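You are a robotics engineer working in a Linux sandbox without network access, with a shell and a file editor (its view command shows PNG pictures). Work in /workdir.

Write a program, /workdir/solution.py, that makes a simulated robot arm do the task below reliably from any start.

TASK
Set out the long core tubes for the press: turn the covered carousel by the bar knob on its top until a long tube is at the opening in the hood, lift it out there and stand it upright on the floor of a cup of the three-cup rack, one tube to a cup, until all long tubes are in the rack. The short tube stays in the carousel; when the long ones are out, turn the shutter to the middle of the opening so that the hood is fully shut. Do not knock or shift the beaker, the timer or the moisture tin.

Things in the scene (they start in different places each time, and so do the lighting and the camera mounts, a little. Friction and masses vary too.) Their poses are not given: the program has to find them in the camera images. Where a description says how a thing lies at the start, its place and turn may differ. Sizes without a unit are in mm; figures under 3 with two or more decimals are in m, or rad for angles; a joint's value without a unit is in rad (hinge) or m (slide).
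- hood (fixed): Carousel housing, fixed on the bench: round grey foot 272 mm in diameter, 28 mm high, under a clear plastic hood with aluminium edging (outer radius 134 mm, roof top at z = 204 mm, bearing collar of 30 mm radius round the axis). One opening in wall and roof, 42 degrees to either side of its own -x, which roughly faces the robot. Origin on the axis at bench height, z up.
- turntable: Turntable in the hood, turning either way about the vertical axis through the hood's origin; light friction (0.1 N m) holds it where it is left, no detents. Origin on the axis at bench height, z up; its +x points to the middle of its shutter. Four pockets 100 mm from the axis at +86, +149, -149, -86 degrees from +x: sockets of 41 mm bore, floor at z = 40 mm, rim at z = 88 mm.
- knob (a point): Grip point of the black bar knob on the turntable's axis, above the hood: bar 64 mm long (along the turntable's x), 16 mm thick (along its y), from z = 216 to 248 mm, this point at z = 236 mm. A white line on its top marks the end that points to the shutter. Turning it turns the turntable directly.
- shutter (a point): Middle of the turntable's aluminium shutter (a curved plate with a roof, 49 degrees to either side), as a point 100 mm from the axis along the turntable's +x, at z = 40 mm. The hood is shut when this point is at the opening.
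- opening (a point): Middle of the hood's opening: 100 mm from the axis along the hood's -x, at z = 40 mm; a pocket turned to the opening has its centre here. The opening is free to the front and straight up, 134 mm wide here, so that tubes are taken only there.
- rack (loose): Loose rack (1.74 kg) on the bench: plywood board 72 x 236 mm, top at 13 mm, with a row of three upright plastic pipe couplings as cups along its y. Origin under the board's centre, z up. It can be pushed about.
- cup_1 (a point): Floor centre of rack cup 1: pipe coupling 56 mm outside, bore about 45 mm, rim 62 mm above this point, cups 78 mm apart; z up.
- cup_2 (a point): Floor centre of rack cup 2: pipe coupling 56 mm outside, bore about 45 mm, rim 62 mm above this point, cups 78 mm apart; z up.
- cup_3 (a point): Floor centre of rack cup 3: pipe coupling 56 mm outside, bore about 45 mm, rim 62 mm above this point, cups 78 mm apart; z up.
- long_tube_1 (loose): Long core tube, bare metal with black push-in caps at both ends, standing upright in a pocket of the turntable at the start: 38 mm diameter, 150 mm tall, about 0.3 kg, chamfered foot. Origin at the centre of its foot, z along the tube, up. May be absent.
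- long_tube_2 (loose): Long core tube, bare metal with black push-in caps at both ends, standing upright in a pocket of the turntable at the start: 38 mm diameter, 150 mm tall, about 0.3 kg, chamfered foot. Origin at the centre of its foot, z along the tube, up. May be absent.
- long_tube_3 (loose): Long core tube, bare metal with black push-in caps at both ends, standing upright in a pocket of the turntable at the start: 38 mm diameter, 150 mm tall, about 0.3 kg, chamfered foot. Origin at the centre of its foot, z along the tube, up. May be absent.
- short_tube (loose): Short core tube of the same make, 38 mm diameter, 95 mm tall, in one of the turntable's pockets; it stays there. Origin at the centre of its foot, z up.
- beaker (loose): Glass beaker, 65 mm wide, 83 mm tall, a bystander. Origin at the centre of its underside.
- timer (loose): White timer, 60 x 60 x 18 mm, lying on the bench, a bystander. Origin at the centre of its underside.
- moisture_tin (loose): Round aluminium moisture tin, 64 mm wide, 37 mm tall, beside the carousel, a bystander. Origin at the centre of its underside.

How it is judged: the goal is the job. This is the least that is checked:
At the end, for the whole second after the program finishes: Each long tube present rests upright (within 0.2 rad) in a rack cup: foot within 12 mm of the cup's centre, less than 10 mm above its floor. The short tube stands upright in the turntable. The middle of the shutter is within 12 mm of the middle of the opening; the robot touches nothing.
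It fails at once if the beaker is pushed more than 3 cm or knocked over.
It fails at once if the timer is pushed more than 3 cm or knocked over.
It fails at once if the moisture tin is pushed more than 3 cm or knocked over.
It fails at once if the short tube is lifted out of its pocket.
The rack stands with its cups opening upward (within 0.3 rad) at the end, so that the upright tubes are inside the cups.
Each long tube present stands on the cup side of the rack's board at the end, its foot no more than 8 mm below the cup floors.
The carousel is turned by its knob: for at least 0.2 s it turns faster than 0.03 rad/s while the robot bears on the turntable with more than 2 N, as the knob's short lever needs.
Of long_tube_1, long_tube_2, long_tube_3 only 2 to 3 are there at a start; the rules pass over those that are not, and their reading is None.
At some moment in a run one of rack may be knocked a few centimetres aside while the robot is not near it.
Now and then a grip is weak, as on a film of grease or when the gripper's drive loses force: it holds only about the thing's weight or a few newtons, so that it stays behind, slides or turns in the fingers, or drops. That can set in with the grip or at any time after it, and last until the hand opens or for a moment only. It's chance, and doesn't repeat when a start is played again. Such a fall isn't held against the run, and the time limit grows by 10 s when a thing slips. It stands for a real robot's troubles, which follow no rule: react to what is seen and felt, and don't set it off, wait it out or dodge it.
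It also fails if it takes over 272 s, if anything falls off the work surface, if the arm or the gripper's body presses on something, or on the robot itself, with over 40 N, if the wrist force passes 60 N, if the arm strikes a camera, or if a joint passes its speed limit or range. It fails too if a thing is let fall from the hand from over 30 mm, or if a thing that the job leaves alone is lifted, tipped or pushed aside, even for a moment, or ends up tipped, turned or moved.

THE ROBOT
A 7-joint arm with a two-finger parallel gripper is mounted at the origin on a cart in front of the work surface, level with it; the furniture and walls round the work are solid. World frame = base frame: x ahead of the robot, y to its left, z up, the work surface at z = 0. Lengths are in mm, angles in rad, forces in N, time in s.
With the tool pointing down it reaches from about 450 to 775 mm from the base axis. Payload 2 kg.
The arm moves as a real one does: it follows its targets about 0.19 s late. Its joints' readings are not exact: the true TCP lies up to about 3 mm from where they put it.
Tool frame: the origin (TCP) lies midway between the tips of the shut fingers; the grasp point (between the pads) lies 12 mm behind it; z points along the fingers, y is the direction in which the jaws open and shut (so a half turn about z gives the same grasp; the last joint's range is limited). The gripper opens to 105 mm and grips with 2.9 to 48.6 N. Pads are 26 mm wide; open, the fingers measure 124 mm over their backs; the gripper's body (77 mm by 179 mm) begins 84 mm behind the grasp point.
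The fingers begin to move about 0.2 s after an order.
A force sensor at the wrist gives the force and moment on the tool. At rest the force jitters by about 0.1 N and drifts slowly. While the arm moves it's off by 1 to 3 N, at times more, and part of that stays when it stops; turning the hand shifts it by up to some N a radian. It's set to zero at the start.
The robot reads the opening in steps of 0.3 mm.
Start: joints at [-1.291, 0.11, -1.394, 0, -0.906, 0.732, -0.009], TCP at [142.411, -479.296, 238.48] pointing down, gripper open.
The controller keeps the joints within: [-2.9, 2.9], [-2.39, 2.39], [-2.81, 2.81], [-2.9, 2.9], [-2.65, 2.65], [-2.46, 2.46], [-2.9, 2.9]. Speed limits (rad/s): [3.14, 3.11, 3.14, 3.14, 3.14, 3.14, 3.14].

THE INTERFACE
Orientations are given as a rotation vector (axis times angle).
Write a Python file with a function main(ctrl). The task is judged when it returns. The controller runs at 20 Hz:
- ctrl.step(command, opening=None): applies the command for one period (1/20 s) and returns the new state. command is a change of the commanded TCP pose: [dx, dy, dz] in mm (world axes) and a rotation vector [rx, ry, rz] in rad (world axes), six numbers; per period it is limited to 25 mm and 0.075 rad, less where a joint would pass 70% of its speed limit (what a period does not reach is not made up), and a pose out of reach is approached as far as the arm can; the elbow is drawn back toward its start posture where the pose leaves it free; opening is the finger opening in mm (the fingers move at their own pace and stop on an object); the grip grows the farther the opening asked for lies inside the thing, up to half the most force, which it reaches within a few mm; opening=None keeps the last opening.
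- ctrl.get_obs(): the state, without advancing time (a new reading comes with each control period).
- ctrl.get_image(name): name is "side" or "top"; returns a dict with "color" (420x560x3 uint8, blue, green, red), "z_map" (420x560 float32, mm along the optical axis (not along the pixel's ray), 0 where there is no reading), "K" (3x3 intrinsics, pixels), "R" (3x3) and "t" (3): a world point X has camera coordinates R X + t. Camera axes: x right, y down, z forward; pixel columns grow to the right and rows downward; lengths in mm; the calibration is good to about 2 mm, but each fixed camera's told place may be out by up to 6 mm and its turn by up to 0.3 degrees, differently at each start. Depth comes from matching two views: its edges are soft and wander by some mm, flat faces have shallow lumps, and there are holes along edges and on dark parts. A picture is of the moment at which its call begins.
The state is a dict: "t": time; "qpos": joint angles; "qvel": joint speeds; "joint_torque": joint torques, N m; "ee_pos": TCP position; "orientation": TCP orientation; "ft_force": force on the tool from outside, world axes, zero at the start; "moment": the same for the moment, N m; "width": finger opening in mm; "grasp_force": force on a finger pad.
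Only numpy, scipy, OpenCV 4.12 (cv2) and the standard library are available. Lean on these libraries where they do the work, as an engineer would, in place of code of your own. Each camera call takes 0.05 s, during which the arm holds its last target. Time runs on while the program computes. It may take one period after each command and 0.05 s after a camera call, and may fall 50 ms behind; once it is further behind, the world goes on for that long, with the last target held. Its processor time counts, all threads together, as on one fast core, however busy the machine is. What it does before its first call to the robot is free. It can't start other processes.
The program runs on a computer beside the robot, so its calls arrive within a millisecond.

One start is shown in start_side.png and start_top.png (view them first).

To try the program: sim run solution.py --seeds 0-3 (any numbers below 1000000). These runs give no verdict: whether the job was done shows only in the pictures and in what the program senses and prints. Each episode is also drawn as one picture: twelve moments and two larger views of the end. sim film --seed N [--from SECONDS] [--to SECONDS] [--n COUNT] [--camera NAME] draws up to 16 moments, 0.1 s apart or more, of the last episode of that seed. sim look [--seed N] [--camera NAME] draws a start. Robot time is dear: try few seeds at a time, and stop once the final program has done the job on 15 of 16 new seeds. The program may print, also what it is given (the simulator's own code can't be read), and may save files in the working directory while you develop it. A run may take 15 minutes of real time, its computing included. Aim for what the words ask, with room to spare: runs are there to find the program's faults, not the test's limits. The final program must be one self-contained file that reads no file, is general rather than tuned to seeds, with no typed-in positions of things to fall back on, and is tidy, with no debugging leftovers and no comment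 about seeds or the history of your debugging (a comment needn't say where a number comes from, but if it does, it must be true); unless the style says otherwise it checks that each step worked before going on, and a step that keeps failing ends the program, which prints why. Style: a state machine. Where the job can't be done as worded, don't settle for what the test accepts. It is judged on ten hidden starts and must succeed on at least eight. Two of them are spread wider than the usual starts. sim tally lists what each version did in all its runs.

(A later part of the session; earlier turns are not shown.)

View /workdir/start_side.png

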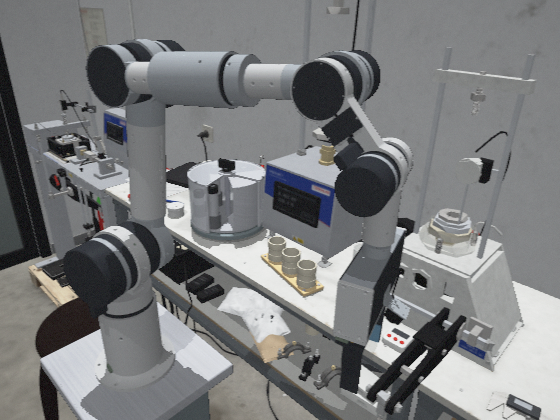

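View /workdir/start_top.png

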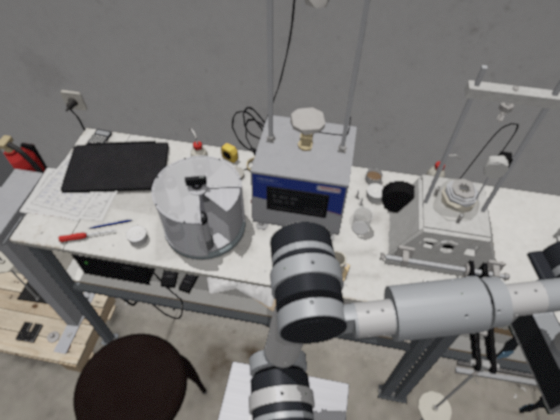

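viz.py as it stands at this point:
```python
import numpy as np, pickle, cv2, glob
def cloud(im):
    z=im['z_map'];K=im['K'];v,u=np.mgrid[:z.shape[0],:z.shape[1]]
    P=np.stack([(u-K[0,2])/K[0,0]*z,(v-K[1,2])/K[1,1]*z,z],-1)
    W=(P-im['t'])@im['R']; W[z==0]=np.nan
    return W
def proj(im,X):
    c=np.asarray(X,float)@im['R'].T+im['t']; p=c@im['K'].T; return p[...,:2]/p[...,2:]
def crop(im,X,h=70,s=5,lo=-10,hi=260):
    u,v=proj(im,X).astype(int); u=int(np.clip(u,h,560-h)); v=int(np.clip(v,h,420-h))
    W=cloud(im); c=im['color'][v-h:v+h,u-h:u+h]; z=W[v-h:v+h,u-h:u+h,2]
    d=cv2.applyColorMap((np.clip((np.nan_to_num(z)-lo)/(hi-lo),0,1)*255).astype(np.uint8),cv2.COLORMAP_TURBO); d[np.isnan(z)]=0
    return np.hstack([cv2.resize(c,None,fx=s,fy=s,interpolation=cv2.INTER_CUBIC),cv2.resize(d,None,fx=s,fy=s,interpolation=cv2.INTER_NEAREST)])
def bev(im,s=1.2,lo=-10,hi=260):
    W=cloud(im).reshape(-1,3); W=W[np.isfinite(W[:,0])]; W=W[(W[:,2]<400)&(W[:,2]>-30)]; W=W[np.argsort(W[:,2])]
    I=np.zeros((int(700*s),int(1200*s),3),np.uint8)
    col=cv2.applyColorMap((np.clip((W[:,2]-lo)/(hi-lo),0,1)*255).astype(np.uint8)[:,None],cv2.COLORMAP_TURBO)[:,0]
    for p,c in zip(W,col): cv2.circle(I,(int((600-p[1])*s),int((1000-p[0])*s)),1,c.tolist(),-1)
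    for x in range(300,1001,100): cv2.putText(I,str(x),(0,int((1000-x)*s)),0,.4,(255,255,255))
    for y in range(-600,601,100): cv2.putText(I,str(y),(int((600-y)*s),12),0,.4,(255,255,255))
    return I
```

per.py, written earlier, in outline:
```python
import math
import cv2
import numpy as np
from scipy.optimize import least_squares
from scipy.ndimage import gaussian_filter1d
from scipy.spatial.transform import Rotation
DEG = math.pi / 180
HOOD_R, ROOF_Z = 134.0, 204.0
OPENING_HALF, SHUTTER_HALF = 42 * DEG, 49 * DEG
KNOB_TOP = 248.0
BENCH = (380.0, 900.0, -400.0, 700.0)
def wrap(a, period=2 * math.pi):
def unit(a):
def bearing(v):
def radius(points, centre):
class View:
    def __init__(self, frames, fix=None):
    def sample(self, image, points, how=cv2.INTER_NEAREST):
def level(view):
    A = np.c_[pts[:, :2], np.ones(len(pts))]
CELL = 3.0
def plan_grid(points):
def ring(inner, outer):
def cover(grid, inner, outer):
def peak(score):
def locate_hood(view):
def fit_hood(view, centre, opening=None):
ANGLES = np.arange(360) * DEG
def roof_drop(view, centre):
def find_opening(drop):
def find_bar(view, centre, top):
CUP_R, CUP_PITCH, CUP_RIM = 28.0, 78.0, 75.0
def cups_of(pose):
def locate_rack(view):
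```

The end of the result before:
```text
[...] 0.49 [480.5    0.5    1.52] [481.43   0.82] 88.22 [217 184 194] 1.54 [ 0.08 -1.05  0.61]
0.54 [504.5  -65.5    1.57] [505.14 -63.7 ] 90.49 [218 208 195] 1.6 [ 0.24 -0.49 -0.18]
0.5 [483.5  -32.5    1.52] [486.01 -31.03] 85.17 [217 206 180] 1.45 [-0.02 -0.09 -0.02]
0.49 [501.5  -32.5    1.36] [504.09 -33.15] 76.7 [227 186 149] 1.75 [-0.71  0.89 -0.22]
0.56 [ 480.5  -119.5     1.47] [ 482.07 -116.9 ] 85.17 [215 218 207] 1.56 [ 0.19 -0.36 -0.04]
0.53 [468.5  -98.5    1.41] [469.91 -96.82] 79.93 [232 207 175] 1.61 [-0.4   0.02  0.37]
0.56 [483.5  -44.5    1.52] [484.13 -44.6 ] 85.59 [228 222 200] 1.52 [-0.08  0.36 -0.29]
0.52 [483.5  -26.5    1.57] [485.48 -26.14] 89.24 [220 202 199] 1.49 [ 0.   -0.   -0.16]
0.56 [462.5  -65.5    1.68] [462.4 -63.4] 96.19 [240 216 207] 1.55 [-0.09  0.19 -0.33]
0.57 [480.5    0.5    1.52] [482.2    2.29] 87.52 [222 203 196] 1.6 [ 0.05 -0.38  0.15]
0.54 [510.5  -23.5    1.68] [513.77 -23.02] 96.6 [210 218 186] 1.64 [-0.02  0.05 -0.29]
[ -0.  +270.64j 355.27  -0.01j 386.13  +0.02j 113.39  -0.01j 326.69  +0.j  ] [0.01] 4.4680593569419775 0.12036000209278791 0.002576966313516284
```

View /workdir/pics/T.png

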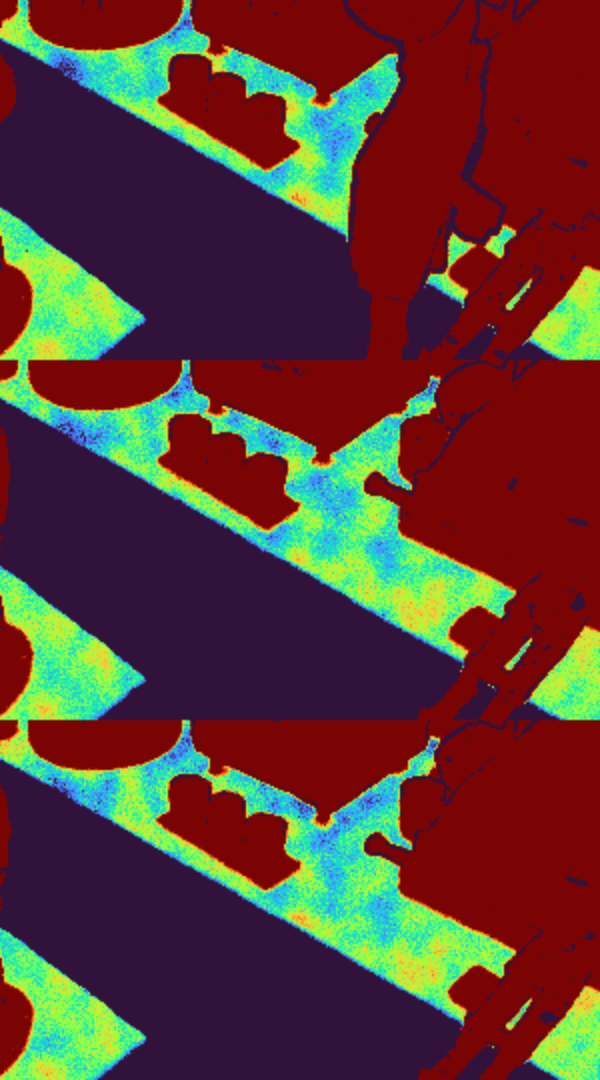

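```bash
cd /workdir; cat > t6.py <<'E'
from viz import *
from per import *
np.set_printoptions(suppress=True,linewidth=200,precision=1)
log,im=pickle.load(open('data/ex1r.pkl','rb'))
for n,sh in(('side',[-4.35,1.1,0]),('top',[1,-8,0])):
  T,s=level(View(im['start'][n])); v=View(im['start'][n],(T,s+sh)); P=v.points
  Q=P[(P[:,1]>-40)&(P[:,1]<180)&(P[:,0]>540)&(P[:,0]<680)]
  for z in range(20,310,20):
    q=Q[abs(Q[:,2]-z)<10]; r=P[(abs(P[:,2]-z)<10)&(P[:,0]>570)&(P[:,0]<640)&(P[:,1]<260)&(P[:,1]>-150)]
    if len(q)>20: print(n,z,len(q),np.percentile(q[:,0],[5,50]),np.percentile(r[:,1],[.5,99.5]))
  print(np.median(Q[(Q[:,0]>630)&(Q[:,2]>100),2]))
E
python3 t6.py
```

```text
side 20 90 [542.1 605.1] [-145.4  245.4]
side 40 73 [591.  597.3] [-81.6 225.7]
side 60 209 [583.6 587. ] [-84.7 204.6]
side 80 291 [581.8 583.8] [-84.1 207.4]
side 100 319 [583.1 585.6] [-84.4 197.2]
side 120 292 [585.  587.1] [-85.2 194.8]
side 140 334 [581.5 586.1] [-84.3 201.2]
side 160 312 [586.5 589.2] [-86.7 199. ]
side 180 349 [589.2 592.2] [-85.8 214.2]
side 200 336 [591.8 594.2] [-85.6 194.2]
side 220 354 [590.4 593.4] [-97.3 195.9]
side 240 366 [596.5 598.5] [-81.6 201.5]
side 260 400 [598.3 600.7] [-84.1 208.7]
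side 280 717 [605.5 636.4] [-83.1 188.3]
273.5633544921875
top 20 40 [563.6 604.4] [-87.2 218. ]
top 40 21 [593.  598.1] [-82.4 208.5]
top 60 44 [583.8 587.3] [-82.4 204.7]
top 80 109 [579.7 583.8] [-81.7 203.2]
top 100 230 [581.2 585.3] [-78.1 201.2]
top 120 290 [582.1 586.9] [-77.2 199.7]
top 140 335 [582.8 586.9] [-78.  200.2]
top 160 314 [587.1 589.9] [-78.2 201.3]
top 180 325 [589.2 592.1] [-78.5 203.3]
top 200 334 [590.8 593.9] [-76.5 200.7]
top 220 390 [590.4 594.6] [-76.7 200. ]
top 240 390 [596.8 599.1] [-76.7 201.5]
top 260 532 [598.2 601.9] [-78.4 201. ]
top 280 1423 [607.1 639.8] [-73.7 195.7]
271.94403076171875
```

```bash
cd /workdir; cat > solution.py <<'E'
"""Move the long core tubes from the carousel to the rack, then shut the hood.

A state machine (class Job) over three layers: perception from the two depth cameras, a
clearance check of the gripper against what they saw, and guarded arm motion (class Arm).
Lengths are in mm, angles in rad, forces in N.
"""
import math
from collections import Counter, namedtuple

import cv2
import numpy as np
from scipy.ndimage import gaussian_filter1d
from scipy.optimize import least_squares
from scipy.spatial.transform import Rotation

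DEG = math.pi / 180
UP = np.array([0.0, 0.0, 1.0])
PERIOD = 0.05

# Carousel
HOOD_R, SHUTTER_R, ROOF_Z = 134.0, 129.0, 204.0
OPENING_HALF, SHUTTER_HALF = 42 * DEG, 49 * DEG
POCKETS = [a * DEG for a in (86, 149, -149, -86)]
POCKET_R, POCKET_FLOOR, POCKET_RIM = 100.0, 40.0, 88.0
BAR_HALF, BAR_THICK, BAR_TOP, KNOB_Z = 32.0, 16.0, 248.0, 236.0
# Rack and tubes
CUP_R, CUP_PITCH, CUP_FLOOR, CUP_RIM = 28.0, 78.0, 14.0, 76.0
TUBE_R, TUBE_LENGTH, MOST_LONG_TUBES = 19.0, 150.0, 3
# Gripper
PAD_BACK = 12.0         # grasp point behind the TCP
BODY_BACK = 96.0        # gripper body behind the TCP
WRIST_LEVER = 0.2       # force sensor behind the pads, m
WRIST_RANGE = 2.6       # part of the last joint's range that is used
# Choices
HOLD = 82.0             # TCP above the foot of a held tube: deep, so that a slide has room
TUBE_OPEN, TUBE_SHUT = 60.0, 28.0
KNOB_OPEN, KNOB_SHUT = 56.0, 8.0
TRAVEL_Z = 285.0
MAX_FAILURES = 5
REGION = (380.0, 900.0, -450.0, 700.0)  # x and y bounds of the searched part of the bench
CELL = 3.0

Tube = namedtuple("Tube", "foot axis seen")


class StepFailed(Exception):
    """A step did not work; `resume` names the state that deals with it."""

    def __init__(self, why, resume=None):
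        super().__init__(why)
        self.resume = resume


# ------------------------------------------------------------------ geometry

def wrap(angle, period=2 * math.pi):
    return (angle + period / 2) % period - period / 2


def unit(angle):
    return np.array([math.cos(angle), math.sin(angle)])


def bearing(v):
    return np.arctan2(v[..., 1], v[..., 0])


def radius(points, centre):
    """Horizontal distance."""
    return np.hypot(points[..., 0] - centre[0], points[..., 1] - centre[1])


def at(xy, z):
    return np.array([xy[0], xy[1], z])


def normalised(v):
    return v / np.linalg.norm(v)


def tool_frame(yaw, tilt=0.0):
    """The tool pointing down with its x along `yaw`, then tilted about the jaw axis."""
    return Rotation.from_euler("ZXY", [yaw, math.pi, tilt])


def wrist_angle(place, yaw):
    """Angle of the last joint with the tool pointing down at `place`."""
    return bearing(place) + math.pi - yaw


def nearest_yaw(place, direction, wrist=0.0):
    """Of the equal grasps along `direction`, the one with the last joint nearest `wrist`."""
    ideal = bearing(place) + math.pi - wrist
    return ideal + wrap(direction - ideal, math.pi)


def cups_of(rack):
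    return rack[:2] + np.outer([-1, 0, 1], CUP_PITCH * unit(rack[2]))


def clearance(obstacles, pos, yaw, tilt=0.0):
    """Least distance from the gripper's body and wrist to the obstacle points."""
    local = tool_frame(yaw, tilt).inv().apply(obstacles[radius(obstacles, pos) < 400] - pos)
    boxes = (((0, 0, -BODY_BACK - 45), (39, 90, 45)), ((0, 0, -BODY_BACK - 160), (45, 45, 70)))
    gaps = np.min([(abs(local - mid) - half).max(1) for mid, half in boxes], 0)
    return np.partition(np.r_[gaps, np.full(3, np.inf)], 2)[2]  # two stray points are ignored


# ------------------------------------------------------------------ perception

class View:
    """Averaged frames of one camera as world points; `fix` corrects the camera's told pose."""

    def __init__(self, frames, fix):
        stack = np.stack([f["z_map"] for f in frames])
        count = (stack > 0).sum(0)
        depth = (stack.sum(0) / np.maximum(count, 1)).astype(np.float32)
        depth[2 * count <= len(frames)] = np.nan
        self.depth = depth
        self.grey = cv2.cvtColor(frames[0]["color"], cv2.COLOR_BGR2GRAY).astype(np.float32)
        self.K, R, t = (np.asarray(frames[0][key], float) for key in "KRt")
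        turn, shift = fix
        self.R, self.eye = R @ turn.T, turn @ (-R.T @ t) + shift
        v, u = np.indices(depth.shape, dtype=np.float32)
        to_world = (np.linalg.inv(self.K).T @ self.R).astype(np.float32)
        self.xyz = np.dstack([u * depth, v * depth, depth]) @ to_world + self.eye.astype(np.float32)
        x, y, z = np.moveaxis(self.xyz, 2, 0)
        self.inside = ((x > REGION[0]) & (x < REGION[1]) & (y > REGION[2]) & (y < REGION[3])
                       & (z > -25) & (z < 450))
        self.points = self.xyz[self.inside].astype(float)

    def between(self, low, high):
        return self.points[(self.points[:, 2] > low) & (self.points[:, 2] < high)]

    def solid(self):
        """Mask of the points that are not smeared across a depth edge."""
        step = cv2.morphologyEx(np.nan_to_num(self.depth), cv2.MORPH_GRADIENT, np.ones((3, 3)))
        return self.inside & (step < 30)

    def sample(self, image, points, how=cv2.INTER_NEAREST):
        """Values of `image` where a 2-D array of world points appears."""
        pixels = (points - self.eye) @ self.R.T @ self.K.T
        pixels = (pixels[..., :2] / pixels[..., 2:]).astype(np.float32)
        return cv2.remap(np.ascontiguousarray(image), pixels, None, how)

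    def beyond(self, points):
        """How far behind each point the camera sees a surface."""
        return self.sample(self.depth, points) - (points - self.eye) @ self.R[2]


def level(view):
    """Camera correction that puts the bench at z = 0."""
    points = view.between(-25, 25)
    terms = np.c_[points[:, :2], np.ones(len(points))]
    plane = np.array([0, 0, np.median(points[:, 2])])
    for band in (10, 6, 4, 4):
        flat = abs(points[:, 2] - terms @ plane) < band
        plane = np.linalg.lstsq(terms[flat], points[flat, 2], rcond=None)[0]
    turn = Rotation.from_rotvec([-plane[1], plane[0], 0]).as_matrix()
    pivot = points[flat].mean(0)
    return turn, at(pivot, 0) - turn @ pivot


def plan_grid(points):
    """Occupancy of the bench as seen from above."""
    shape = [int((REGION[i + 1] - REGION[i]) / CELL) + 1 for i in (0, 2)]
    grid = np.zeros(shape, np.float32)
    grid[tuple(((points[:, :2] - REGION[::2]) / CELL).astype(int).T)] = 1
    return grid


def ring_cover(grid, inner, outer):
    """For each cell, the occupied share of a ring round it."""
    n = int(outer / CELL) + 1
    r = np.hypot(*np.mgrid[-n:n + 1, -n:n + 1]) * CELL
    ring = ((r >= inner) & (r <= outer)).astype(np.float32)
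    return cv2.filter2D(grid, -1, ring / ring.sum(), borderType=cv2.BORDER_CONSTANT)


def grid_peak(score):
    return (np.array(np.unravel_index(score.argmax(), score.shape)) + 0.5) * CELL + REGION[::2]


def locate_hood(view):
    """Rough axis of the hood: a round roof on a round wall."""
    roof = cv2.dilate(plan_grid(view.between(ROOF_Z - 12, ROOF_Z + 8)), np.ones((2, 2)))
    disc = ring_cover(roof, 40, HOOD_R - 6) - ring_cover(roof, HOOD_R + 8, HOOD_R + 36)
    score = disc.clip(0) * ring_cover(plan_grid(view.between(45, 180)), HOOD_R - 7, HOOD_R + 5)
    if score.max() < 0.03:
        raise StepFailed("the hood is not seen")
    return grid_peak(score)


def fit_hood(view, centre, opening=None):
    """Axis of the hood from its wall and, within the opening, from the shutter."""
    wall = view.between(45, 180)
    wall = wall[radius(wall, centre) < HOOD_R + 30]
    for band in (20, 10, 6):
        want = np.full(len(wall), HOOD_R)
        if opening is not None:
            want[abs(wrap(bearing(wall[:, :2] - centre) - opening)) < OPENING_HALF] = SHUTTER_R
        near = abs(radius(wall, centre) - want) < band
        if near.sum() < 100:
            raise StepFailed("too little of the hood's wall is seen")
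        centre = least_squares(lambda c: radius(wall[near], c) - want[near], centre,
                               loss="soft_l1", f_scale=2).x
    return centre


ANGLES = np.arange(360) * DEG


def roof_drop(view, centre):
    """Depth of the seen surface below the hood's roof: a row per degree, a column per radius."""
    spokes = np.c_[np.cos(ANGLES), np.sin(ANGLES)][:, None]
    xy = centre + np.arange(55.0, 118.0, 3.0)[None, :, None] * spokes
    roof = ROOF_Z
    for _ in range(2):
        z = view.sample(view.xyz[..., 2], np.dstack([xy, np.full(xy.shape[:2], roof)]))
        on_roof = abs(z - ROOF_Z) < 12
        if on_roof.any():
            roof = np.percentile(z[on_roof], 60)
    return roof - z


def find_opening(drop):
    """Bearing of the sector in which the roof is missing or only the lower shutter shows."""
    low = np.nan_to_num(drop, nan=2.5).clip(-2, 5).mean(1)
    off = abs(wrap(ANGLES[:, None] - ANGLES)) - OPENING_HALF
    edges = -np.tanh(off / (0.3 * DEG)) * (abs(off) < 13.5 * DEG) + 0.3 * (off < 0)
    return wrap(ANGLES[gaussian_filter1d(edges @ low, 1.5, mode="wrap").argmax()])


def roof_gap(drop):
    """Per degree, whether the camera looks down into the hood there."""
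    return (np.nan_to_num(drop, nan=99) > 11).mean(1) > 0.6


def find_turntable(view, centre, opening):
    """Bearing of the shutter: along the bar, to the side that the gap and the white line show."""
    top = view.between(BAR_TOP - 12, BAR_TOP + 6)
    top = top[radius(top, centre) < BAR_HALF + 12]
    if len(top) < 25:
        raise StepFailed("the knob is not seen")
    bar = bearing(np.linalg.eigh(np.cov(top[:, :2].T))[1][:, 1])
    within = abs(wrap(ANGLES - opening)) < OPENING_HALF
    gap = roof_gap(roof_drop(view, centre))

    def evidence(end):
        uncovered = abs(wrap(ANGLES - end)) > SHUTTER_HALF
        line = np.array([[at(centre + s * unit(end), BAR_TOP) for s in range(10, 25, 2)]])
        white = view.sample(view.grey, line, cv2.INTER_LINEAR).mean()
        return (uncovered == gap)[within].sum() + 0.2 * white

    return wrap(max((bar, bar + math.pi), key=evidence))


def locate_rack(view):
    """Rough rack pose (x, y, bearing of the row): three rings in a row."""
    grid = plan_grid(view.between(25, CUP_RIM + 6))
    cup = (ring_cover(grid, CUP_R - 7, CUP_R + 3) - ring_cover(grid, CUP_R + 6, CUP_R + 16)).clip(0)
    best, pose = 0.02, None
    for row in np.arange(0, 180, 3) * DEG:
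        dx, dy = CUP_PITCH * unit(row) / CELL
        ends = [cv2.warpAffine(cup, np.float32([[1, 0, s * dy], [0, 1, s * dx]]), cup.shape[::-1])
                for s in (-1, 1)]
        score = cup * ends[0] * ends[1]
        if score.max() > best:
            best, pose = score.max(), np.r_[grid_peak(score), row]
    return pose


def fit_rack(view, pose):
    """Rack pose from the cups' near walls, or None if they are not about `pose`."""
    points = view.between(24, CUP_RIM - 10)
    points = points[radius(points, pose) < 130]
    for band in (10, 6, 4):
        cups = cups_of(pose)
        own = np.argmin([radius(points, cup) for cup in cups], 0)
        out = points[:, :2] - cups[own]
        facing = abs(wrap(bearing(out) - bearing(view.eye[:2] - cups[own]))) < 70 * DEG
        use = facing & (abs(np.hypot(*out.T) - CUP_R) < band)
        if np.bincount(own[use], minlength=3).min() < 50:
            return None
        pose = least_squares(lambda q: np.hypot(*(points[use, :2] - cups_of(q)[own[use]]).T) - CUP_R,
                             pose, loss="soft_l1", f_scale=1.5, x_scale=[1, 1, 0.01]).x
    return pose if use.sum() > 0.8 * facing.sum() else None


def find_rack(view, last=None):
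    pose = None if last is None else fit_rack(view, last)
    if pose is None:
        rough = locate_rack(view)
        pose = None if rough is None else fit_rack(view, rough)
    if pose is None:
        raise StepFailed("the rack is not seen")
    if last is not None:
        pose[2] = last[2] + wrap(pose[2] - last[2], math.pi)
    return pose


def fit_cylinder(points, foot, axis, stiffness):
    """Axis line of a tube's barrel near the guess; `stiffness` resists a change of direction."""
    for band in (14, 7, 4):
        across = np.linalg.svd(axis[None])[2][1:]
        along = (points - foot) @ axis
        flat = (points - foot) @ across.T
        use = (along > 16) & (along < TUBE_LENGTH - 16) & (abs(np.hypot(*flat.T) - TUBE_R) < band)
        if use.sum() < 30:
            break
        flat, along = flat[use], along[use, None] / 100

        def misfit(p):
            return np.r_[np.hypot(*(flat - p[:2] - along * p[2:]).T) - TUBE_R, stiffness * p[2:]]

        p = least_squares(misfit, np.zeros(4), loss="soft_l1", f_scale=1.5).x
        foot, axis = foot + p[:2] @ across, normalised(axis + p[2:] @ across / 100)
    return foot, axis


def slide_to_ends(view, foot, axis):
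    """Place a tube along its axis line, from where the camera meets it and where it sees past."""
    step, margin = 2.0, 7
    length = int(TUBE_LENGTH / step)
    s = np.arange(-100, 100 + TUBE_LENGTH, step)
    sideways = normalised(np.cross(axis, view.eye - foot))
    front = np.cross(sideways, axis)
    skin = [TUBE_R * (math.cos(a) * front + math.sin(a) * sideways) for a in (-0.35, 0, 0.35)]
    beyond = view.beyond(foot + s[:, None, None] * axis + np.array(skin))
    there = (1.0 * (abs(beyond) < 8) - (beyond >= 8)).mean(1)
    shape = np.r_[np.full(margin, -2.0), np.ones(length), np.full(margin, -2.0)]
    start = np.correlate(there, shape).argmax() + margin
    return Tube(foot + s[start] * axis, axis, there[start:start + length].mean())


def fit_tube(view, foot, axis, points=None, stiffness=0.5):
    points = view.points if points is None else points
    points = points[np.linalg.norm(points - foot - axis * TUBE_LENGTH / 2, axis=1) < 120]
    return slide_to_ends(view, *fit_cylinder(points, foot, axis, stiffness))


def pocket_content(view, place):
    """'long', 'short' or 'empty' for the pocket at `place`; None if no pocket is there."""
    def wall_seen(low, high):
        points = view.between(low, high)
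        return (radius(points, place) < TUBE_R + 9).sum() / (high - low) > 1.0

    if not wall_seen(55, POCKET_RIM - 3):
        return None
    return "long" if wall_seen(150, 185) else "short" if wall_seen(100, 130) else "empty"


# ------------------------------------------------------------------ motion

class Arm:
    """Keeps the commanded pose (pos, yaw, tilt) and moves it smoothly under force guards."""

    def __init__(self, ctrl):
        self.ctrl = ctrl
        self.obs = ctrl.get_obs()
        self.pos = self.tcp.copy()
        self.yaw, self.tilt = bearing(self.pos) + math.pi, 0.0
        self.yaw = self.true_yaw
        self.holding = False

    @property
    def tcp(self):
        return np.asarray(self.obs["ee_pos"], float)

    @property
    def frame(self):
        return Rotation.from_rotvec(self.obs["orientation"])

    @property
    def true_yaw(self):
        jaws = bearing(self.frame.as_matrix()[:, 1])
        return self.yaw + wrap(jaws + math.pi / 2 - self.yaw)

    @property
    def width(self):
        return self.obs["width"]

    def load(self, lever=WRIST_LEVER):
        """Force on the downward tool; its level part comes from the moment, which drifts less."""
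        mx, my, _ = self.obs["moment"]
        return np.array([-my / lever, mx / lever, self.obs["ft_force"][2]])

    def resting_load(self, lever=WRIST_LEVER):
        readings = []
        for _ in range(4):
            self.step()
            readings.append(self.load(lever))
        return np.mean(readings, 0)

    def step(self, pos=None, yaw=None, tilt=None, opening=None):
        pos = self.pos if pos is None else np.array(pos, float)
        yaw = self.yaw if yaw is None else yaw
        tilt = self.tilt if tilt is None else tilt
        turn = (tool_frame(yaw, tilt) * tool_frame(self.yaw, self.tilt).inv()).as_rotvec()
        self.obs = self.ctrl.step(np.r_[pos - self.pos, turn], opening)
        self.pos, self.yaw, self.tilt = pos, yaw, tilt
        if self.holding and self.width < 2 * TUBE_R - 5:
            self.holding = False
            raise StepFailed("the tube slipped out of the fingers", "recover")

    def wait(self, seconds, opening=None):
        for _ in range(round(seconds / PERIOD)):
            self.step(opening=opening)

    def halt(self):
        """Take the target back to where the tool is."""
        back = self.tcp - self.pos
        self.step(self.pos + back * min(1.0, 24 / max(np.linalg.norm(back), 1e-6)))

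    def follow(self, path, length, yaw, tilt, speed, limit, settle):
        """Run along path(0..1), turning to (yaw, tilt); a push of over `limit` stops it."""
        yaw0, tilt0 = self.yaw, self.tilt
        yaw, tilt = yaw0 if yaw is None else yaw, tilt0 if tilt is None else tilt
        turn = math.hypot(yaw - yaw0, tilt - tilt0)
        seconds = max(math.pi / 2 * length / speed, math.pi / 2 * turn / 1.25,
                      math.sqrt(length / 150), 0.2)
        n = math.ceil(seconds / PERIOD)
        before = np.array(self.obs["ft_force"])
        for i in range(1, n + 1 + (7 if settle else 0)):
            s = 0.5 - 0.5 * math.cos(math.pi * min(i / n, 1))
            self.step(path(s), yaw0 + s * (yaw - yaw0), tilt0 + s * (tilt - tilt0))
            force = np.array(self.obs["ft_force"])
            if min(np.linalg.norm(force - before), np.linalg.norm(force)) > limit:
                self.halt()
                raise StepFailed("the tool met something on its way")
        if settle and np.linalg.norm(self.tcp - self.pos) > 8:
            self.pos = self.tcp.copy()
            raise StepFailed("the arm did not reach its target")

    def move(self, pos, yaw=None, tilt=None, speed=250.0, limit=18.0, settle=True, via=None):
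        """Straight move, or a curve that bends toward `via`."""
        a, c = self.pos, np.asarray(pos, float)
        b = (a + c) / 2 if via is None else via
        length = 2 * max(np.linalg.norm(b - a), np.linalg.norm(c - b))
        self.follow(lambda s: (1 - s) ** 2 * a + 2 * s * (1 - s) * b + s * s * c,
                    length, yaw, tilt, speed, limit, settle)

    def swing(self, azimuth):
        """Turn about the base, keeping the reach and the height."""
        reach, start, z = np.hypot(*self.pos[:2]), bearing(self.pos), self.pos[2]
        self.follow(lambda s: at(reach * unit(start + s * (azimuth - start)), z),
                    reach * abs(azimuth - start), azimuth + math.pi, 0.0, 380.0, 18.0, False)

    def rise(self, z, **options):
        if self.pos[2] < z - 1:
            self.move(at(self.pos, z), **options)

    def open(self, width):
        """Open the fingers, easing off any load first so that the hand does not spring."""
        self.holding = False
        self.halt()
        for _ in range(40):
            self.step(opening=width)
            if self.width > width - 2:
                return
        raise StepFailed("the fingers did not open")

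    def give(self, zero, gain=0.035):
        """One period's step of a compliant target toward the load."""
        load = self.load() - zero
        load -= load.clip(-1, 1) * [0.3, 0.3, 1]
        return (gain * load).clip(-0.5, 0.5)

    def grip(self, size, shut):
        """Close slowly on a thing `size` thick, giving way to it; True if it is gripped."""
        zero = self.resting_load()
        opening = min(self.width, size + 20)
        while opening > shut:
            opening -= 1.0
            self.step(self.pos + self.give(zero) * [1, 1, 0], opening=opening)
        self.wait(0.25)
        return abs(self.width - size) < 2.0

    def lower_until_touch(self, z, speed, zero, lever):
        """Go down to height z, giving way sideways; True if the thing held came to rest."""
        pushes = 0
        for _ in range(round(((self.pos[2] - z) / speed + 0.25) / PERIOD)):
            load = self.load(lever) - zero
            pushes = pushes + 1 if load[2] > 4.5 else 0
            if pushes >= 2 or load[2] > 9:
                self.halt()
                return True
            aside = (0.06 * (load[:2] - load[:2].clip(-0.5, 0.5))).clip(-0.4, 0.4)
            self.step(at(self.pos[:2] + aside, max(z, self.pos[2] - speed * PERIOD)))
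        return False


# ------------------------------------------------------------------ the job

class Job:
    """Each state is a method that returns the name of the next state or raises StepFailed."""

    def __init__(self, ctrl):
        self.ctrl, self.arm = ctrl, Arm(ctrl)
        self.fix = {}               # per camera: correction of its told pose
        self.seen_axis = {}         # per camera: where it sees the carousel's axis
        self.axis = None            # carousel axis
        self.opening = None         # bearing of the opening from the axis
        self.sightings = []         # measurements of that bearing with the hood open
        self.shutter = None         # bearing of the turntable's +x
        self.knob_yaw = None        # tool yaw minus shutter bearing while the knob is held
        self.stops = None           # turntable angles from the opening that are left to inspect
        self.obstacles = None
        self.rack = None
        self.filled = set()         # indices of the cups that hold a tube
        self.cup = None             # index of the cup being filled
        self.source = None          # the tube to pick up
        self.grasp = None           # the held tube in the tool frame
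        self.misses = 0             # times the held tube has met the rim

    def run(self):
        state, failures = "survey", Counter()
        while state != "done":
            try:
                state = getattr(self, state)()
            except StepFailed as failure:
                self.say(f"{state}: {failure}")
                failures[state] += 1
                if failures[state] >= MAX_FAILURES:
                    self.say(f"giving up, because '{state}' keeps failing: {failure}")
                    return
                state = failure.resume or state
        self.say(f"done: {len(self.filled)} long tubes are in the rack and the hood is shut")

    def say(self, text):
        print(f"[{self.ctrl.get_obs()['t']:6.1f} s] {text}")

    def look(self, camera, count=3):
        frames = [self.ctrl.get_image(camera) for _ in range(count)]
        if camera not in self.fix:
            self.fix[camera] = level(View(frames, (np.eye(3), np.zeros(3))))
        return View(frames, self.fix[camera])

    @property
    def pocket(self):
        return self.axis + POCKET_R * unit(self.opening)

    @property
    def gate(self):
        """A place in front of the opening, on the robot's side, where a tube is out of the hood."""
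        way = self.opening + np.clip(wrap(bearing(-self.axis) - self.opening), -30 * DEG, 30 * DEG)
        return self.pocket + 75 * unit(way)

    def travel(self, xy, yaw, z=TRAVEL_Z):
        """Take the empty hand to above `xy`, through the gate if it changes sides."""
        arm = self.arm
        arm.rise(z - 25, settle=False)
        crossing = (radius(arm.pos, self.axis) < HOOD_R) != (radius(xy, self.axis) < HOOD_R)
        arm.move(at(xy, z), yaw, 0.0, speed=350.0, settle=False,
                 via=at(self.gate, z) if crossing else None)

    def stand_back(self):
        """Go where the arm hides the carousel from neither camera."""
        azimuth = bearing(self.axis) - 40 * DEG
        self.travel(490 * unit(azimuth), azimuth + math.pi)
        self.arm.wait(0.4)

    # ---- finding the scene

    def survey(self):
        views = {camera: self.look(camera, 6) for camera in ("top", "side")}
        rough, openings = locate_hood(views["top"]), []
        for camera, view in views.items():
            centre = fit_hood(view, rough)
            centre = fit_hood(view, centre, find_opening(roof_drop(view, centre)))
            openings.append(find_opening(roof_drop(view, centre)))
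            self.seen_axis[camera] = centre
        if abs(wrap(openings[0] - openings[1])) > 15 * DEG:
            raise StepFailed("the cameras disagree about the opening")
        self.axis = np.mean(list(self.seen_axis.values()), 0)
        self.opening = openings[0] + wrap(openings[1] - openings[0]) / 2
        self.shutter = find_turntable(views["top"], self.seen_axis["top"], self.opening)
        solids = [view.xyz[view.solid()] + at(self.axis - self.seen_axis[camera], 0)
                  for camera, view in views.items()]
        points = np.vstack(solids)
        self.obstacles = points[(points[:, 2] > 100) & (radius(points, self.axis) > HOOD_R + 15)]
        way = 1 if wrap(self.shutter - self.opening) >= 0 else -1
        self.stops = [way * a for a in sorted(p % (2 * math.pi) for p in POCKETS)]
        self.say(f"carousel at {self.axis.round()}, opening at {self.opening / DEG:.0f} deg, "
                 f"shutter {wrap(self.shutter - self.opening) / DEG:.0f} deg from it")
        return "leave_start"

    def leave_start(self):
        self.arm.rise(TRAVEL_Z, settle=False)
        self.arm.swing(bearing(self.axis) - 12 * DEG)
        return "next_pocket"

    def resurvey(self):
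        """Measure the turntable's angle afresh."""
        self.leave_knob()
        self.stand_back()
        self.shutter = find_turntable(self.look("top", 6), self.seen_axis["top"], self.opening)
        return "next_pocket"

    def adopt_axis(self, axis):
        """Take the axis as felt at the knob, and correct the cameras by it."""
        for camera, (turn, shift) in self.fix.items():
            self.fix[camera] = turn, shift + at(axis - self.seen_axis[camera], 0)
            self.seen_axis[camera] = axis
        self.obstacles = self.obstacles + at(axis - self.axis, 0)
        self.axis = axis

    def sight_opening(self, view):
        drop = roof_drop(view, self.axis)
        around = abs(wrap(ANGLES - self.opening)) < OPENING_HALF + 15 * DEG
        found = find_opening(drop)
        if (drop[around] < -20).mean() < 0.02 and abs(wrap(found - self.opening)) < 12 * DEG:
            self.sightings.append(self.opening + wrap(found - self.opening))

    # ---- the knob

    def take_knob(self, turn):
        """Grip the bar such that the last joint has room for `turn`."""
        arm = self.arm
        middle = np.sign(turn) * min(max(abs(turn) / 2, 0.6), WRIST_RANGE - math.pi / 2)
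        yaw = nearest_yaw(self.axis, self.shutter, middle)
        arm.step(opening=KNOB_OPEN)
        self.travel(self.axis, yaw)
        arm.wait(0.2)
        arm.move(at(self.axis, KNOB_Z - PAD_BACK + 2), speed=70.0, limit=10.0)
        self.knob_yaw = yaw - self.shutter
        if not arm.grip(BAR_THICK, KNOB_SHUT):
            raise StepFailed("the knob is not square in the fingers", "resurvey")

    def leave_knob(self):
        if self.knob_yaw is not None:
            self.knob_yaw = None
            self.arm.open(KNOB_OPEN)
            self.arm.rise(BAR_TOP + 15, settle=False)

    def stroke(self, turn):
        """Turn the held knob; False if it pried the fingers open.

        The hand circles the axis if it holds the bar off its middle. That circle is fitted
        during the turn, leads the target, and gives the axis in the robot's own readings.
        """
        arm = self.arm
        zero = np.array([0.0, 0.0, self.free_fz])
        yaw0, start = arm.yaw, arm.pos.copy()
        n = math.ceil(max(abs(turn) / 0.5, 1.0) / PERIOD)
        phases, places, eased, arm_length = [], [], np.zeros(3), 0j
        for i in range(1, n + 9):
            phases.append(np.exp(1j * arm.true_yaw))
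            places.append(complex(*arm.tcp[:2]))
            spread = np.array(phases) - np.mean(phases)
            arm_length = np.vdot(spread, places) / (np.vdot(spread, spread).real + 0.1)
            yaw = yaw0 + turn * (0.5 - 0.5 * math.cos(math.pi * min(i / n, 1)))
            orbit = arm_length * (np.exp(1j * yaw) - np.exp(1j * yaw0))
            eased += arm.give(zero, 0.025)
            arm.step(start + eased + [orbit.real, orbit.imag, 0], yaw)
            if arm.width > BAR_THICK + 2.5 or np.linalg.norm(arm.load()) > 35:
                arm.step(yaw=arm.yaw + np.clip(arm.true_yaw - arm.yaw, -0.07, 0.07))
                self.shutter = arm.yaw - self.knob_yaw
                return False
        self.shutter = arm.true_yaw - self.knob_yaw
        if abs(turn) > 25 * DEG:
            centre = np.mean(places) - arm_length * np.mean(phases)
            self.adopt_axis(np.array([centre.real, centre.imag]))
        return True

    def turn_to(self, angle):
        """Bring the shutter to `angle` from the opening; the knob stays gripped."""
        for _ in range(4):
            turn = wrap(self.opening + angle - self.shutter)
            if abs(turn) < 1 * DEG and self.knob_yaw is not None:
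                return
            if self.knob_yaw is not None:
                if abs(wrist_angle(self.axis, self.arm.yaw + turn)) > WRIST_RANGE:
                    self.leave_knob()
            if self.knob_yaw is None:
                self.free_fz = 0.0
                self.take_knob(turn)
            wrist = wrist_angle(self.axis, self.arm.yaw)
            if not self.stroke(np.clip(turn, wrist - WRIST_RANGE, wrist + WRIST_RANGE)):
                self.say("the knob turned in the fingers; gripping it again")
                self.leave_knob()
        raise StepFailed("the turntable did not reach its angle", "resurvey")

    def next_pocket(self):
        if not self.stops or len(self.filled) == MOST_LONG_TUBES:
            return "shut_hood"
        self.turn_to(self.stops[0])
        view = self.look("side")
        content = pocket_content(view, self.pocket)
        if content is None:
            raise StepFailed("no pocket came to the opening", "resurvey")
        self.say(f"pocket at {self.stops[0] / DEG:.0f} deg: {content}")
        self.sight_opening(view)
        if content != "long":
            self.stops.pop(0)
            return "next_pocket"
        self.source = fit_tube(view, at(self.pocket, POCKET_FLOOR), UP, stiffness=5.0)
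        self.say(f"DBG axis {self.axis.round(1)} tube {(self.source.foot - at(self.pocket, 0)).round(1)} {self.source.axis.round(3)} {self.source.seen:.2f}")
        if radius(self.source.foot, self.pocket) > 10:
            raise StepFailed("the tube is not in the middle of the opening", "resurvey")
        self.rack = find_rack(view, self.rack)
        self.leave_knob()
        return "pick"

    # ---- the tubes

    def pick_yaw(self):
        """Jaws across the opening, turned as far as the gripper's body needs to stay clear."""
        bar = [at(self.axis + s * unit(self.shutter), z)
               for s in np.linspace(-BAR_HALF - 5, BAR_HALF + 5, 16) for z in (225, BAR_TOP)]
        things = np.vstack([self.obstacles, bar])
        things = things[radius(things, self.pocket) < 220]
        poses = at(self.pocket, POCKET_FLOOR + HOLD), at(self.gate, POCKET_RIM + HOLD)
        square = nearest_yaw(self.pocket, self.opening)

        def merit(yaw):
            room = min(clearance(things, pos, yaw) for pos in poses)
            return min(room, 22.0) - 5 * abs(yaw - square)

        yaw = max(square + np.arange(-50, 51, 5) * DEG, key=merit)
        self.say(f"DBG yaw {(yaw - square) / DEG:.0f} merit {merit(yaw):.1f} square {merit(square):.1f}")
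        return yaw

    def held_tube(self, view):
        """The held tube as the camera sees it; also updates its place in the hand."""
        arm = self.arm
        local = arm.frame.inv().apply(view.points - arm.tcp)
        fingers = (local[:, 2] < 6) & (abs(local[:, 0]) < 19) & (abs(local[:, 1]) > 12)
        foot, axis = arm.tcp + arm.frame.apply(self.grasp.foot), arm.frame.apply(self.grasp.axis)
        tube = fit_tube(view, foot, axis, view.points[~fingers])
        self.say(f"DBG held {(tube.foot - arm.tcp).round(1)} {tube.axis.round(3)} {tube.seen:.2f}")
        return tube

    def pick(self):
        arm = self.arm
        yaw = self.pick_yaw()
        if arm.width < TUBE_OPEN - 2 or arm.width > TUBE_OPEN + 2:
            arm.step(opening=TUBE_OPEN)
        self.travel(self.pocket, yaw, BAR_TOP + 20)
        arm.wait(0.2)
        arm.move(at(self.pocket, POCKET_FLOOR + TUBE_LENGTH + 10), limit=10.0)
        arm.move(at(self.pocket, POCKET_FLOOR + HOLD), speed=70.0, limit=10.0)
        if not arm.grip(2 * TUBE_R, TUBE_SHUT):
            raise StepFailed("the tube is not between the fingers", "recover")
        arm.holding = True
        self.grasp = Tube(np.array([0.0, 0.0, HOLD]), -UP, 1.0)
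        self.misses = 0
        return "lift_out"

    def lift_out(self):
        arm = self.arm
        arm.move(at(arm.pos, POCKET_RIM + 14 + HOLD), speed=110.0)
        view = self.look("side", 2)
        tube = self.held_tube(view)
        if tube.foot[2] < POCKET_RIM + 5:
            raise StepFailed("the tube slid in the fingers", "put_back")
        self.rack = find_rack(view, self.rack)
        return "carry"

    def put_back(self):
        arm = self.arm
        zero = arm.resting_load(0.28)
        arm.lower_until_touch(POCKET_FLOOR + HOLD, 30.0, zero, 0.28)
        return "recover"

    def carry(self):
        """To above the empty cup farthest from the carousel, so as to pass over no tube."""
        arm = self.arm
        cups = cups_of(self.rack)
        self.cup = max(set(range(3)) - self.filled, key=lambda i: radius(cups[i], self.axis))
        z = CUP_RIM + 14 + HOLD
        arm.move(at(self.gate, arm.pos[2]), settle=False)
        arm.move(at(cups[self.cup], z), nearest_yaw(cups[self.cup], 0.0))
        return "align"

    def align(self):
        """Bring the foot over the cup, comparing the two in the same picture."""
        arm = self.arm
        for _ in range(4):
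            view = self.look("side", 4)
            tube = self.held_tube(view)
            self.rack = find_rack(view, self.rack)
            error = cups_of(self.rack)[self.cup] - tube.foot[:2]
            self.say(f"DBG align {error.round(1)} rack {self.rack.round(2)} tcp {arm.tcp.round(1)}")
            self.drop = arm.tcp[2] - tube.foot[2]
            if np.linalg.norm(error) < 1.5:
                return "insert"
            arm.move(at(arm.tcp[:2] + error, CUP_RIM + 14 + self.drop), speed=100.0)
            if np.linalg.norm(error) < 4:
                return "insert"
        raise StepFailed("the tube does not come over the cup")

    def insert(self):
        arm = self.arm
        lever = WRIST_LEVER + self.drop / 1000
        zero = arm.resting_load(lever)
        stages = ((CUP_RIM - 10, 20.0), (CUP_FLOOR + 10, 45.0), (CUP_FLOOR - 10, 14.0))
        touched = any(arm.lower_until_touch(z + self.drop, speed, zero, lever) for z, speed in stages)
        self.say(f"DBG insert {touched} {arm.tcp.round(1)} foot {arm.tcp[2] - self.drop:.1f}")
        if arm.tcp[2] - self.drop > CUP_FLOOR + 10:
            self.misses += 1
            arm.move(at(arm.pos, CUP_RIM + 14 + self.drop), speed=100.0)
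            raise StepFailed("the tube stopped short of the cup's floor", "align")
        return "release"

    def release(self):
        arm = self.arm
        arm.open(TUBE_OPEN)
        arm.rise(CUP_FLOOR + TUBE_LENGTH + 45)
        view = self.look("side")
        self.rack = find_rack(view, self.rack)
        if not self.cup_is_filled(view, self.cup):
            raise StepFailed("the tube does not stand in its cup", "recover")
        self.sight_opening(self.look("top"))
        self.filled.add(self.cup)
        self.stops.pop(0)
        self.say(f"a tube stands in cup {self.cup + 1}")
        return "next_pocket"

    def cup_is_filled(self, view, index):
        place = cups_of(self.rack)[index]
        tube = fit_tube(view, at(place, CUP_FLOOR), UP, view.between(CUP_RIM + 6, 200), 2.0)
        self.say(f"DBG cup {index} {(tube.foot - at(place, 0)).round(1)} {tube.axis.round(3)} {tube.seen:.2f}")
        return tube.seen > 0.25 and abs(tube.foot[2] - CUP_FLOOR) < 15 and radius(tube.foot, place) < 12

    def recover(self):
        self.arm.wait(1.0)
        self.arm.open(TUBE_OPEN)
        self.arm.rise(TRAVEL_Z)
        self.look("top")
        if pocket_content(self.look("side"), self.pocket) == "long":
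            return "pick"
        raise StepFailed("the tube is lost")

    # ---- the end

    def shut_hood(self):
        self.say(f"DBG opening {self.opening / DEG:.1f} {np.round(np.array(self.sightings) / DEG, 1)}")
        if self.sightings:
            self.opening = np.mean(self.sightings)
        self.turn_to(0.0)
        self.leave_knob()
        return "check"

    def check(self):
        self.stand_back()
        top, side = self.look("top", 4), self.look("side")
        self.rack = find_rack(side, self.rack)
        for index in self.filled:
            if not self.cup_is_filled(side, index):
                raise StepFailed(f"cup {index + 1} has lost its tube")
        seen = find_turntable(top, self.axis, self.opening)
        gap = roof_gap(roof_drop(top, self.axis))
        self.say(f"DBG final {wrap(seen - self.opening) / DEG:.1f} gap {gap.sum()}")
        if gap.sum() > 1 or abs(wrap(seen - self.opening)) > 15 * DEG:
            self.shutter = seen
            raise StepFailed("the hood is not shut", "shut_hood")
        return "done"


def main(ctrl):
    Job(ctrl).run()
E
cat > hook.py <<'E'


# ---- development logging
import pickle, time, sys, traceback
_LOG, _VIEWS = [], []
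def _state():
    f = sys._getframe(2); n = []
    while f:
        if f.f_code.co_name == 'run': break
        n.append(f.f_code.co_name); f = f.f_back
    return n[-1] if n else ''
_step = Arm.step
def _logged(self, *a, **k):
    try: _step(self, *a, **k)
    finally: _LOG.append(dict(self.obs, cp=self.pos, cy=self.yaw, ct=self.tilt, tag=_state()))
Arm.step = _logged
_look = Job.look
def _looked(self, camera, count=3):
    v = _look(self, camera, count)
    _VIEWS.append(dict(cam=camera, tag=_state(), obs=self.arm.obs, t=self.ctrl.get_obs()['t'], depth=v.depth, grey=v.grey, K=v.K, R=v.R, eye=v.eye))
    return v
Job.look = _looked
def main(ctrl):
    name = f'data/r{int(time.time()*1000)%10**7}'; print('LOG', name)
    job = Job(ctrl)
    try: job.run()
    finally:
        pickle.dump(_LOG, open(name + '.log', 'wb'))
        for v in _VIEWS: v['depth'] = (np.nan_to_num(v['depth']) * 10).clip(0, 65000).astype(np.uint16); v['grey'] = v['grey'].astype(np.uint8)
        pickle.dump(_VIEWS[-85:], open(name + '.views', 'wb'))
E
cat solution.py hook.py > dev.py; time sim run dev.py --seeds 1-2 --film
```

```text
seed 1: ran (109.14 s, 0.39 s of it while the program computed)
  peaks (forces smoothed over 0.04 s; joint_speed as a share of its limit): {'wrist_N': 14.16, 'joint_speed': 0.47}
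  printed:
    LOG data/r3487443
    [   0.7 s] carousel at [572. 421.], opening at -105 deg, shutter 22 deg from it
    [  13.8 s] pocket at 86 deg: long
    [  13.8 s] DBG axis [569.4 417.6] tube [-5.5 -6.6 42. ] [0.041 0.071 0.997] 0.98
    [  14.9 s] DBG yaw 0 merit 22.0 square 22.0
    [  23.8 s] DBG held [ -3.8   1.6 -79.9] [ 0.043 -0.039  0.998] 0.85
    [  27.1 s] DBG held [ -0.7  -0.5 -78. ] [-0.001 -0.023  1.   ] 0.90
    [  27.1 s] DBG align [0.2 0.6] rack [463.91  18.79   1.51] tcp [459.9 -59.2 173.5]
    [  31.1 s] DBG insert True [460.9 -59.4  94.8] foot 16.8
    [  32.9 s] DBG cup 0 [-0.3 -0.7 18. ] [ 0.001 -0.008  1.   ] 0.68
    [  33.0 s] a tube stands in cup 1
    [  43.2 s] pocket at 149 deg: long
    [  43.2 s] DBG axis [569.5 417.6] tube [-5.8 -5.5 44. ] [0.041 0.061 0.997] 1.00
    [  44.3 s] DBG yaw 0 merit 22.0 square 22.0
    [  51.9 s] DBG held [ -1.1   2.4 -80. ] [-0.    -0.049  0.999] 0.88
    [  55.0 s] DBG held [ -1.8  -2.2 -78. ] [-0.004 -0.008  1.   ] 0.95
    [  55.0 s] DBG align [1.3 2.3] rack [442.91  -8.32   1.54] tcp [443.4  -8.4 172.6]
    [  59.2 s] DBG insert True [445.3  -6.8  94.9] foot 16.9
    [  61.1 s] DBG cup 1 [-1.6  4.  18. ] [ 0.013 -0.041  0.999] 0.65
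    [  61.2 s] a tube stands in cup 2
    [  70.9 s] pocket at 211 deg: long
    [  70.9 s] DBG axis [569.5 417.6] tube [-5.2 -6.5 44. ] [0.029 0.065 0.997] 0.95
    [  72.0 s] DBG yaw 0 merit 22.0 square 22.0
    [  79.6 s] DBG held [ -2.7   3.1 -80. ] [ 0.011 -0.042  0.999] 0.92
    [  82.6 s] DBG held [ -3.8   0.9 -76. ] [ 0.031 -0.048  0.998] 0.82
    [  82.6 s] DBG align [ 3.  -0.7] rack [442.96  -8.51   1.54] tcp [446.2  69.2 172.6]
    [  84.3 s] DBG insert True [449.9  68.1 152.5] foot 76.5
    [  85.0 s] insert: the tube stopped short of the cup's floor
    [  85.2 s] DBG held [ -3.6   0.4 -76. ] [ 0.022 -0.041  0.999] 0.86
    [  85.2 s] DBG align [-0.7  1.9] rack [442.98  -8.2    1.54] tcp [449.7  67.4 165. ]
    [  89.3 s] DBG insert True [449.4  69.2  94.9] foot 18.9
    [  91.1 s] DBG cup 2 [ 5.   0.9 18. ] [-0.019 -0.027  0.999] 0.63
    [  91.3 s] a tube stands in cup 3
    [  91.3 s] DBG opening -105.5 [-105. -105. -104. -105. -104. -105.]
    [ 107.7 s] DBG cup 0 [-2.   4.3 16. ] [ 0.04  -0.023  0.999] 0.63
    [ 107.7 s] DBG cup 1 [-4.4  3.2 16.1] [ 0.04  -0.038  0.998] 0.70
    [ 107.7 s] DBG cup 2 [ 4.1  1.3 18. ] [-0.028 -0.031  0.999] 0.64
    [ 107.7 s] DBG final -2.8 gap 0
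    [ 107.7 s] done: 3 long tubes are in the rack and the hood is shut
seed 2: ran (93.77 s, 0.47 s of it while the program computed)
  peaks (forces smoothed over 0.04 s; joint_speed as a share of its limit): {'wrist_N': 16.55, 'joint_speed': 0.4}
  printed:
    LOG data/r3487443
    [   0.7 s] carousel at [569. 381.], opening at -123 deg, shutter -14 deg from it
    [  13.2 s] pocket at -86 deg: short
    [  16.0 s] pocket at -149 deg: empty
    [  27.5 s] pocket at -211 deg: long
    [  27.5 s] DBG axis [562.  375.2] tube [-5.1 -7.5 44. ] [0.052 0.075 0.996] 0.99
    [  28.6 s] DBG yaw 0 merit 22.0 square 22.0
    [  36.2 s] DBG held [  0.6  -1.4 -76. ] [0.001 0.004 1.   ] 0.90
    [  40.1 s] DBG held [  2.9  -5.  -76. ] [-0.016  0.024  1.   ] 0.96
    [  40.1 s] DBG align [-3.1  5. ] rack [502.29 -73.3    1.58] tcp [ 503.3 -151.4  172.7]
    [  40.9 s] DBG held [  2.   -3.2 -78. ] [0.002 0.008 1.   ] 0.98
    [  40.9 s] DBG align [ 1.2 -0. ] rack [502.09 -73.67   1.58] tcp [ 499.8 -148.5  166.4]
    [  44.4 s] DBG insert True [ 500.2 -147.8   95.2] foot 17.2
    [  46.3 s] DBG cup 0 [-4.4 -1.9 20. ] [0.024 0.031 0.999] 0.85
    [  46.5 s] a tube stands in cup 1
    [  57.4 s] pocket at -274 deg: long
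    [  57.4 s] DBG axis [562.  375.2] tube [-5.5 -7.1 44. ] [0.06  0.061 0.996] 0.98
    [  58.4 s] DBG yaw 0 merit 22.0 square 22.0
    [  67.3 s] DBG held [  0.2   1.5 -76. ] [-0.009 -0.015  1.   ] 0.87
    [  70.8 s] DBG held [  0.6  -0.8 -78. ] [ 0.012 -0.017  1.   ] 0.97
    [  70.8 s] DBG align [-0.4  0.4] rack [530.57 -92.25   1.55] tcp [530.3 -91.9 172.7]
    [  74.7 s] DBG insert True [529.8 -92.6  95.2] foot 17.2
    [  76.5 s] DBG cup 1 [-0.3 -1.6 20. ] [ 0.002 -0.002  1.   ] 0.81
    [  76.7 s] a tube stands in cup 2
    [  76.7 s] DBG opening -123.0 [-120. -123. -123. -126. -124. -127.]
    [  92.3 s] DBG cup 0 [-5.  -0.6 16. ] [0.037 0.026 0.999] 0.75
    [  92.3 s] DBG cup 1 [ 2.5 -3.2 20. ] [-0.024  0.011  1.   ] 0.79
    [  92.3 s] DBG final -4.1 gap 0
    [  92.3 s] done: 2 long tubes are in the rack and the hood is shut
seed 1 drawn, picture: /workdir/pics/film_16_1.png
seed 2 drawn, picture: /workdir/pics/film_16_2.png
2 run

real	2m41.048s
user	0m0.046s
sys	0m0.008s
```

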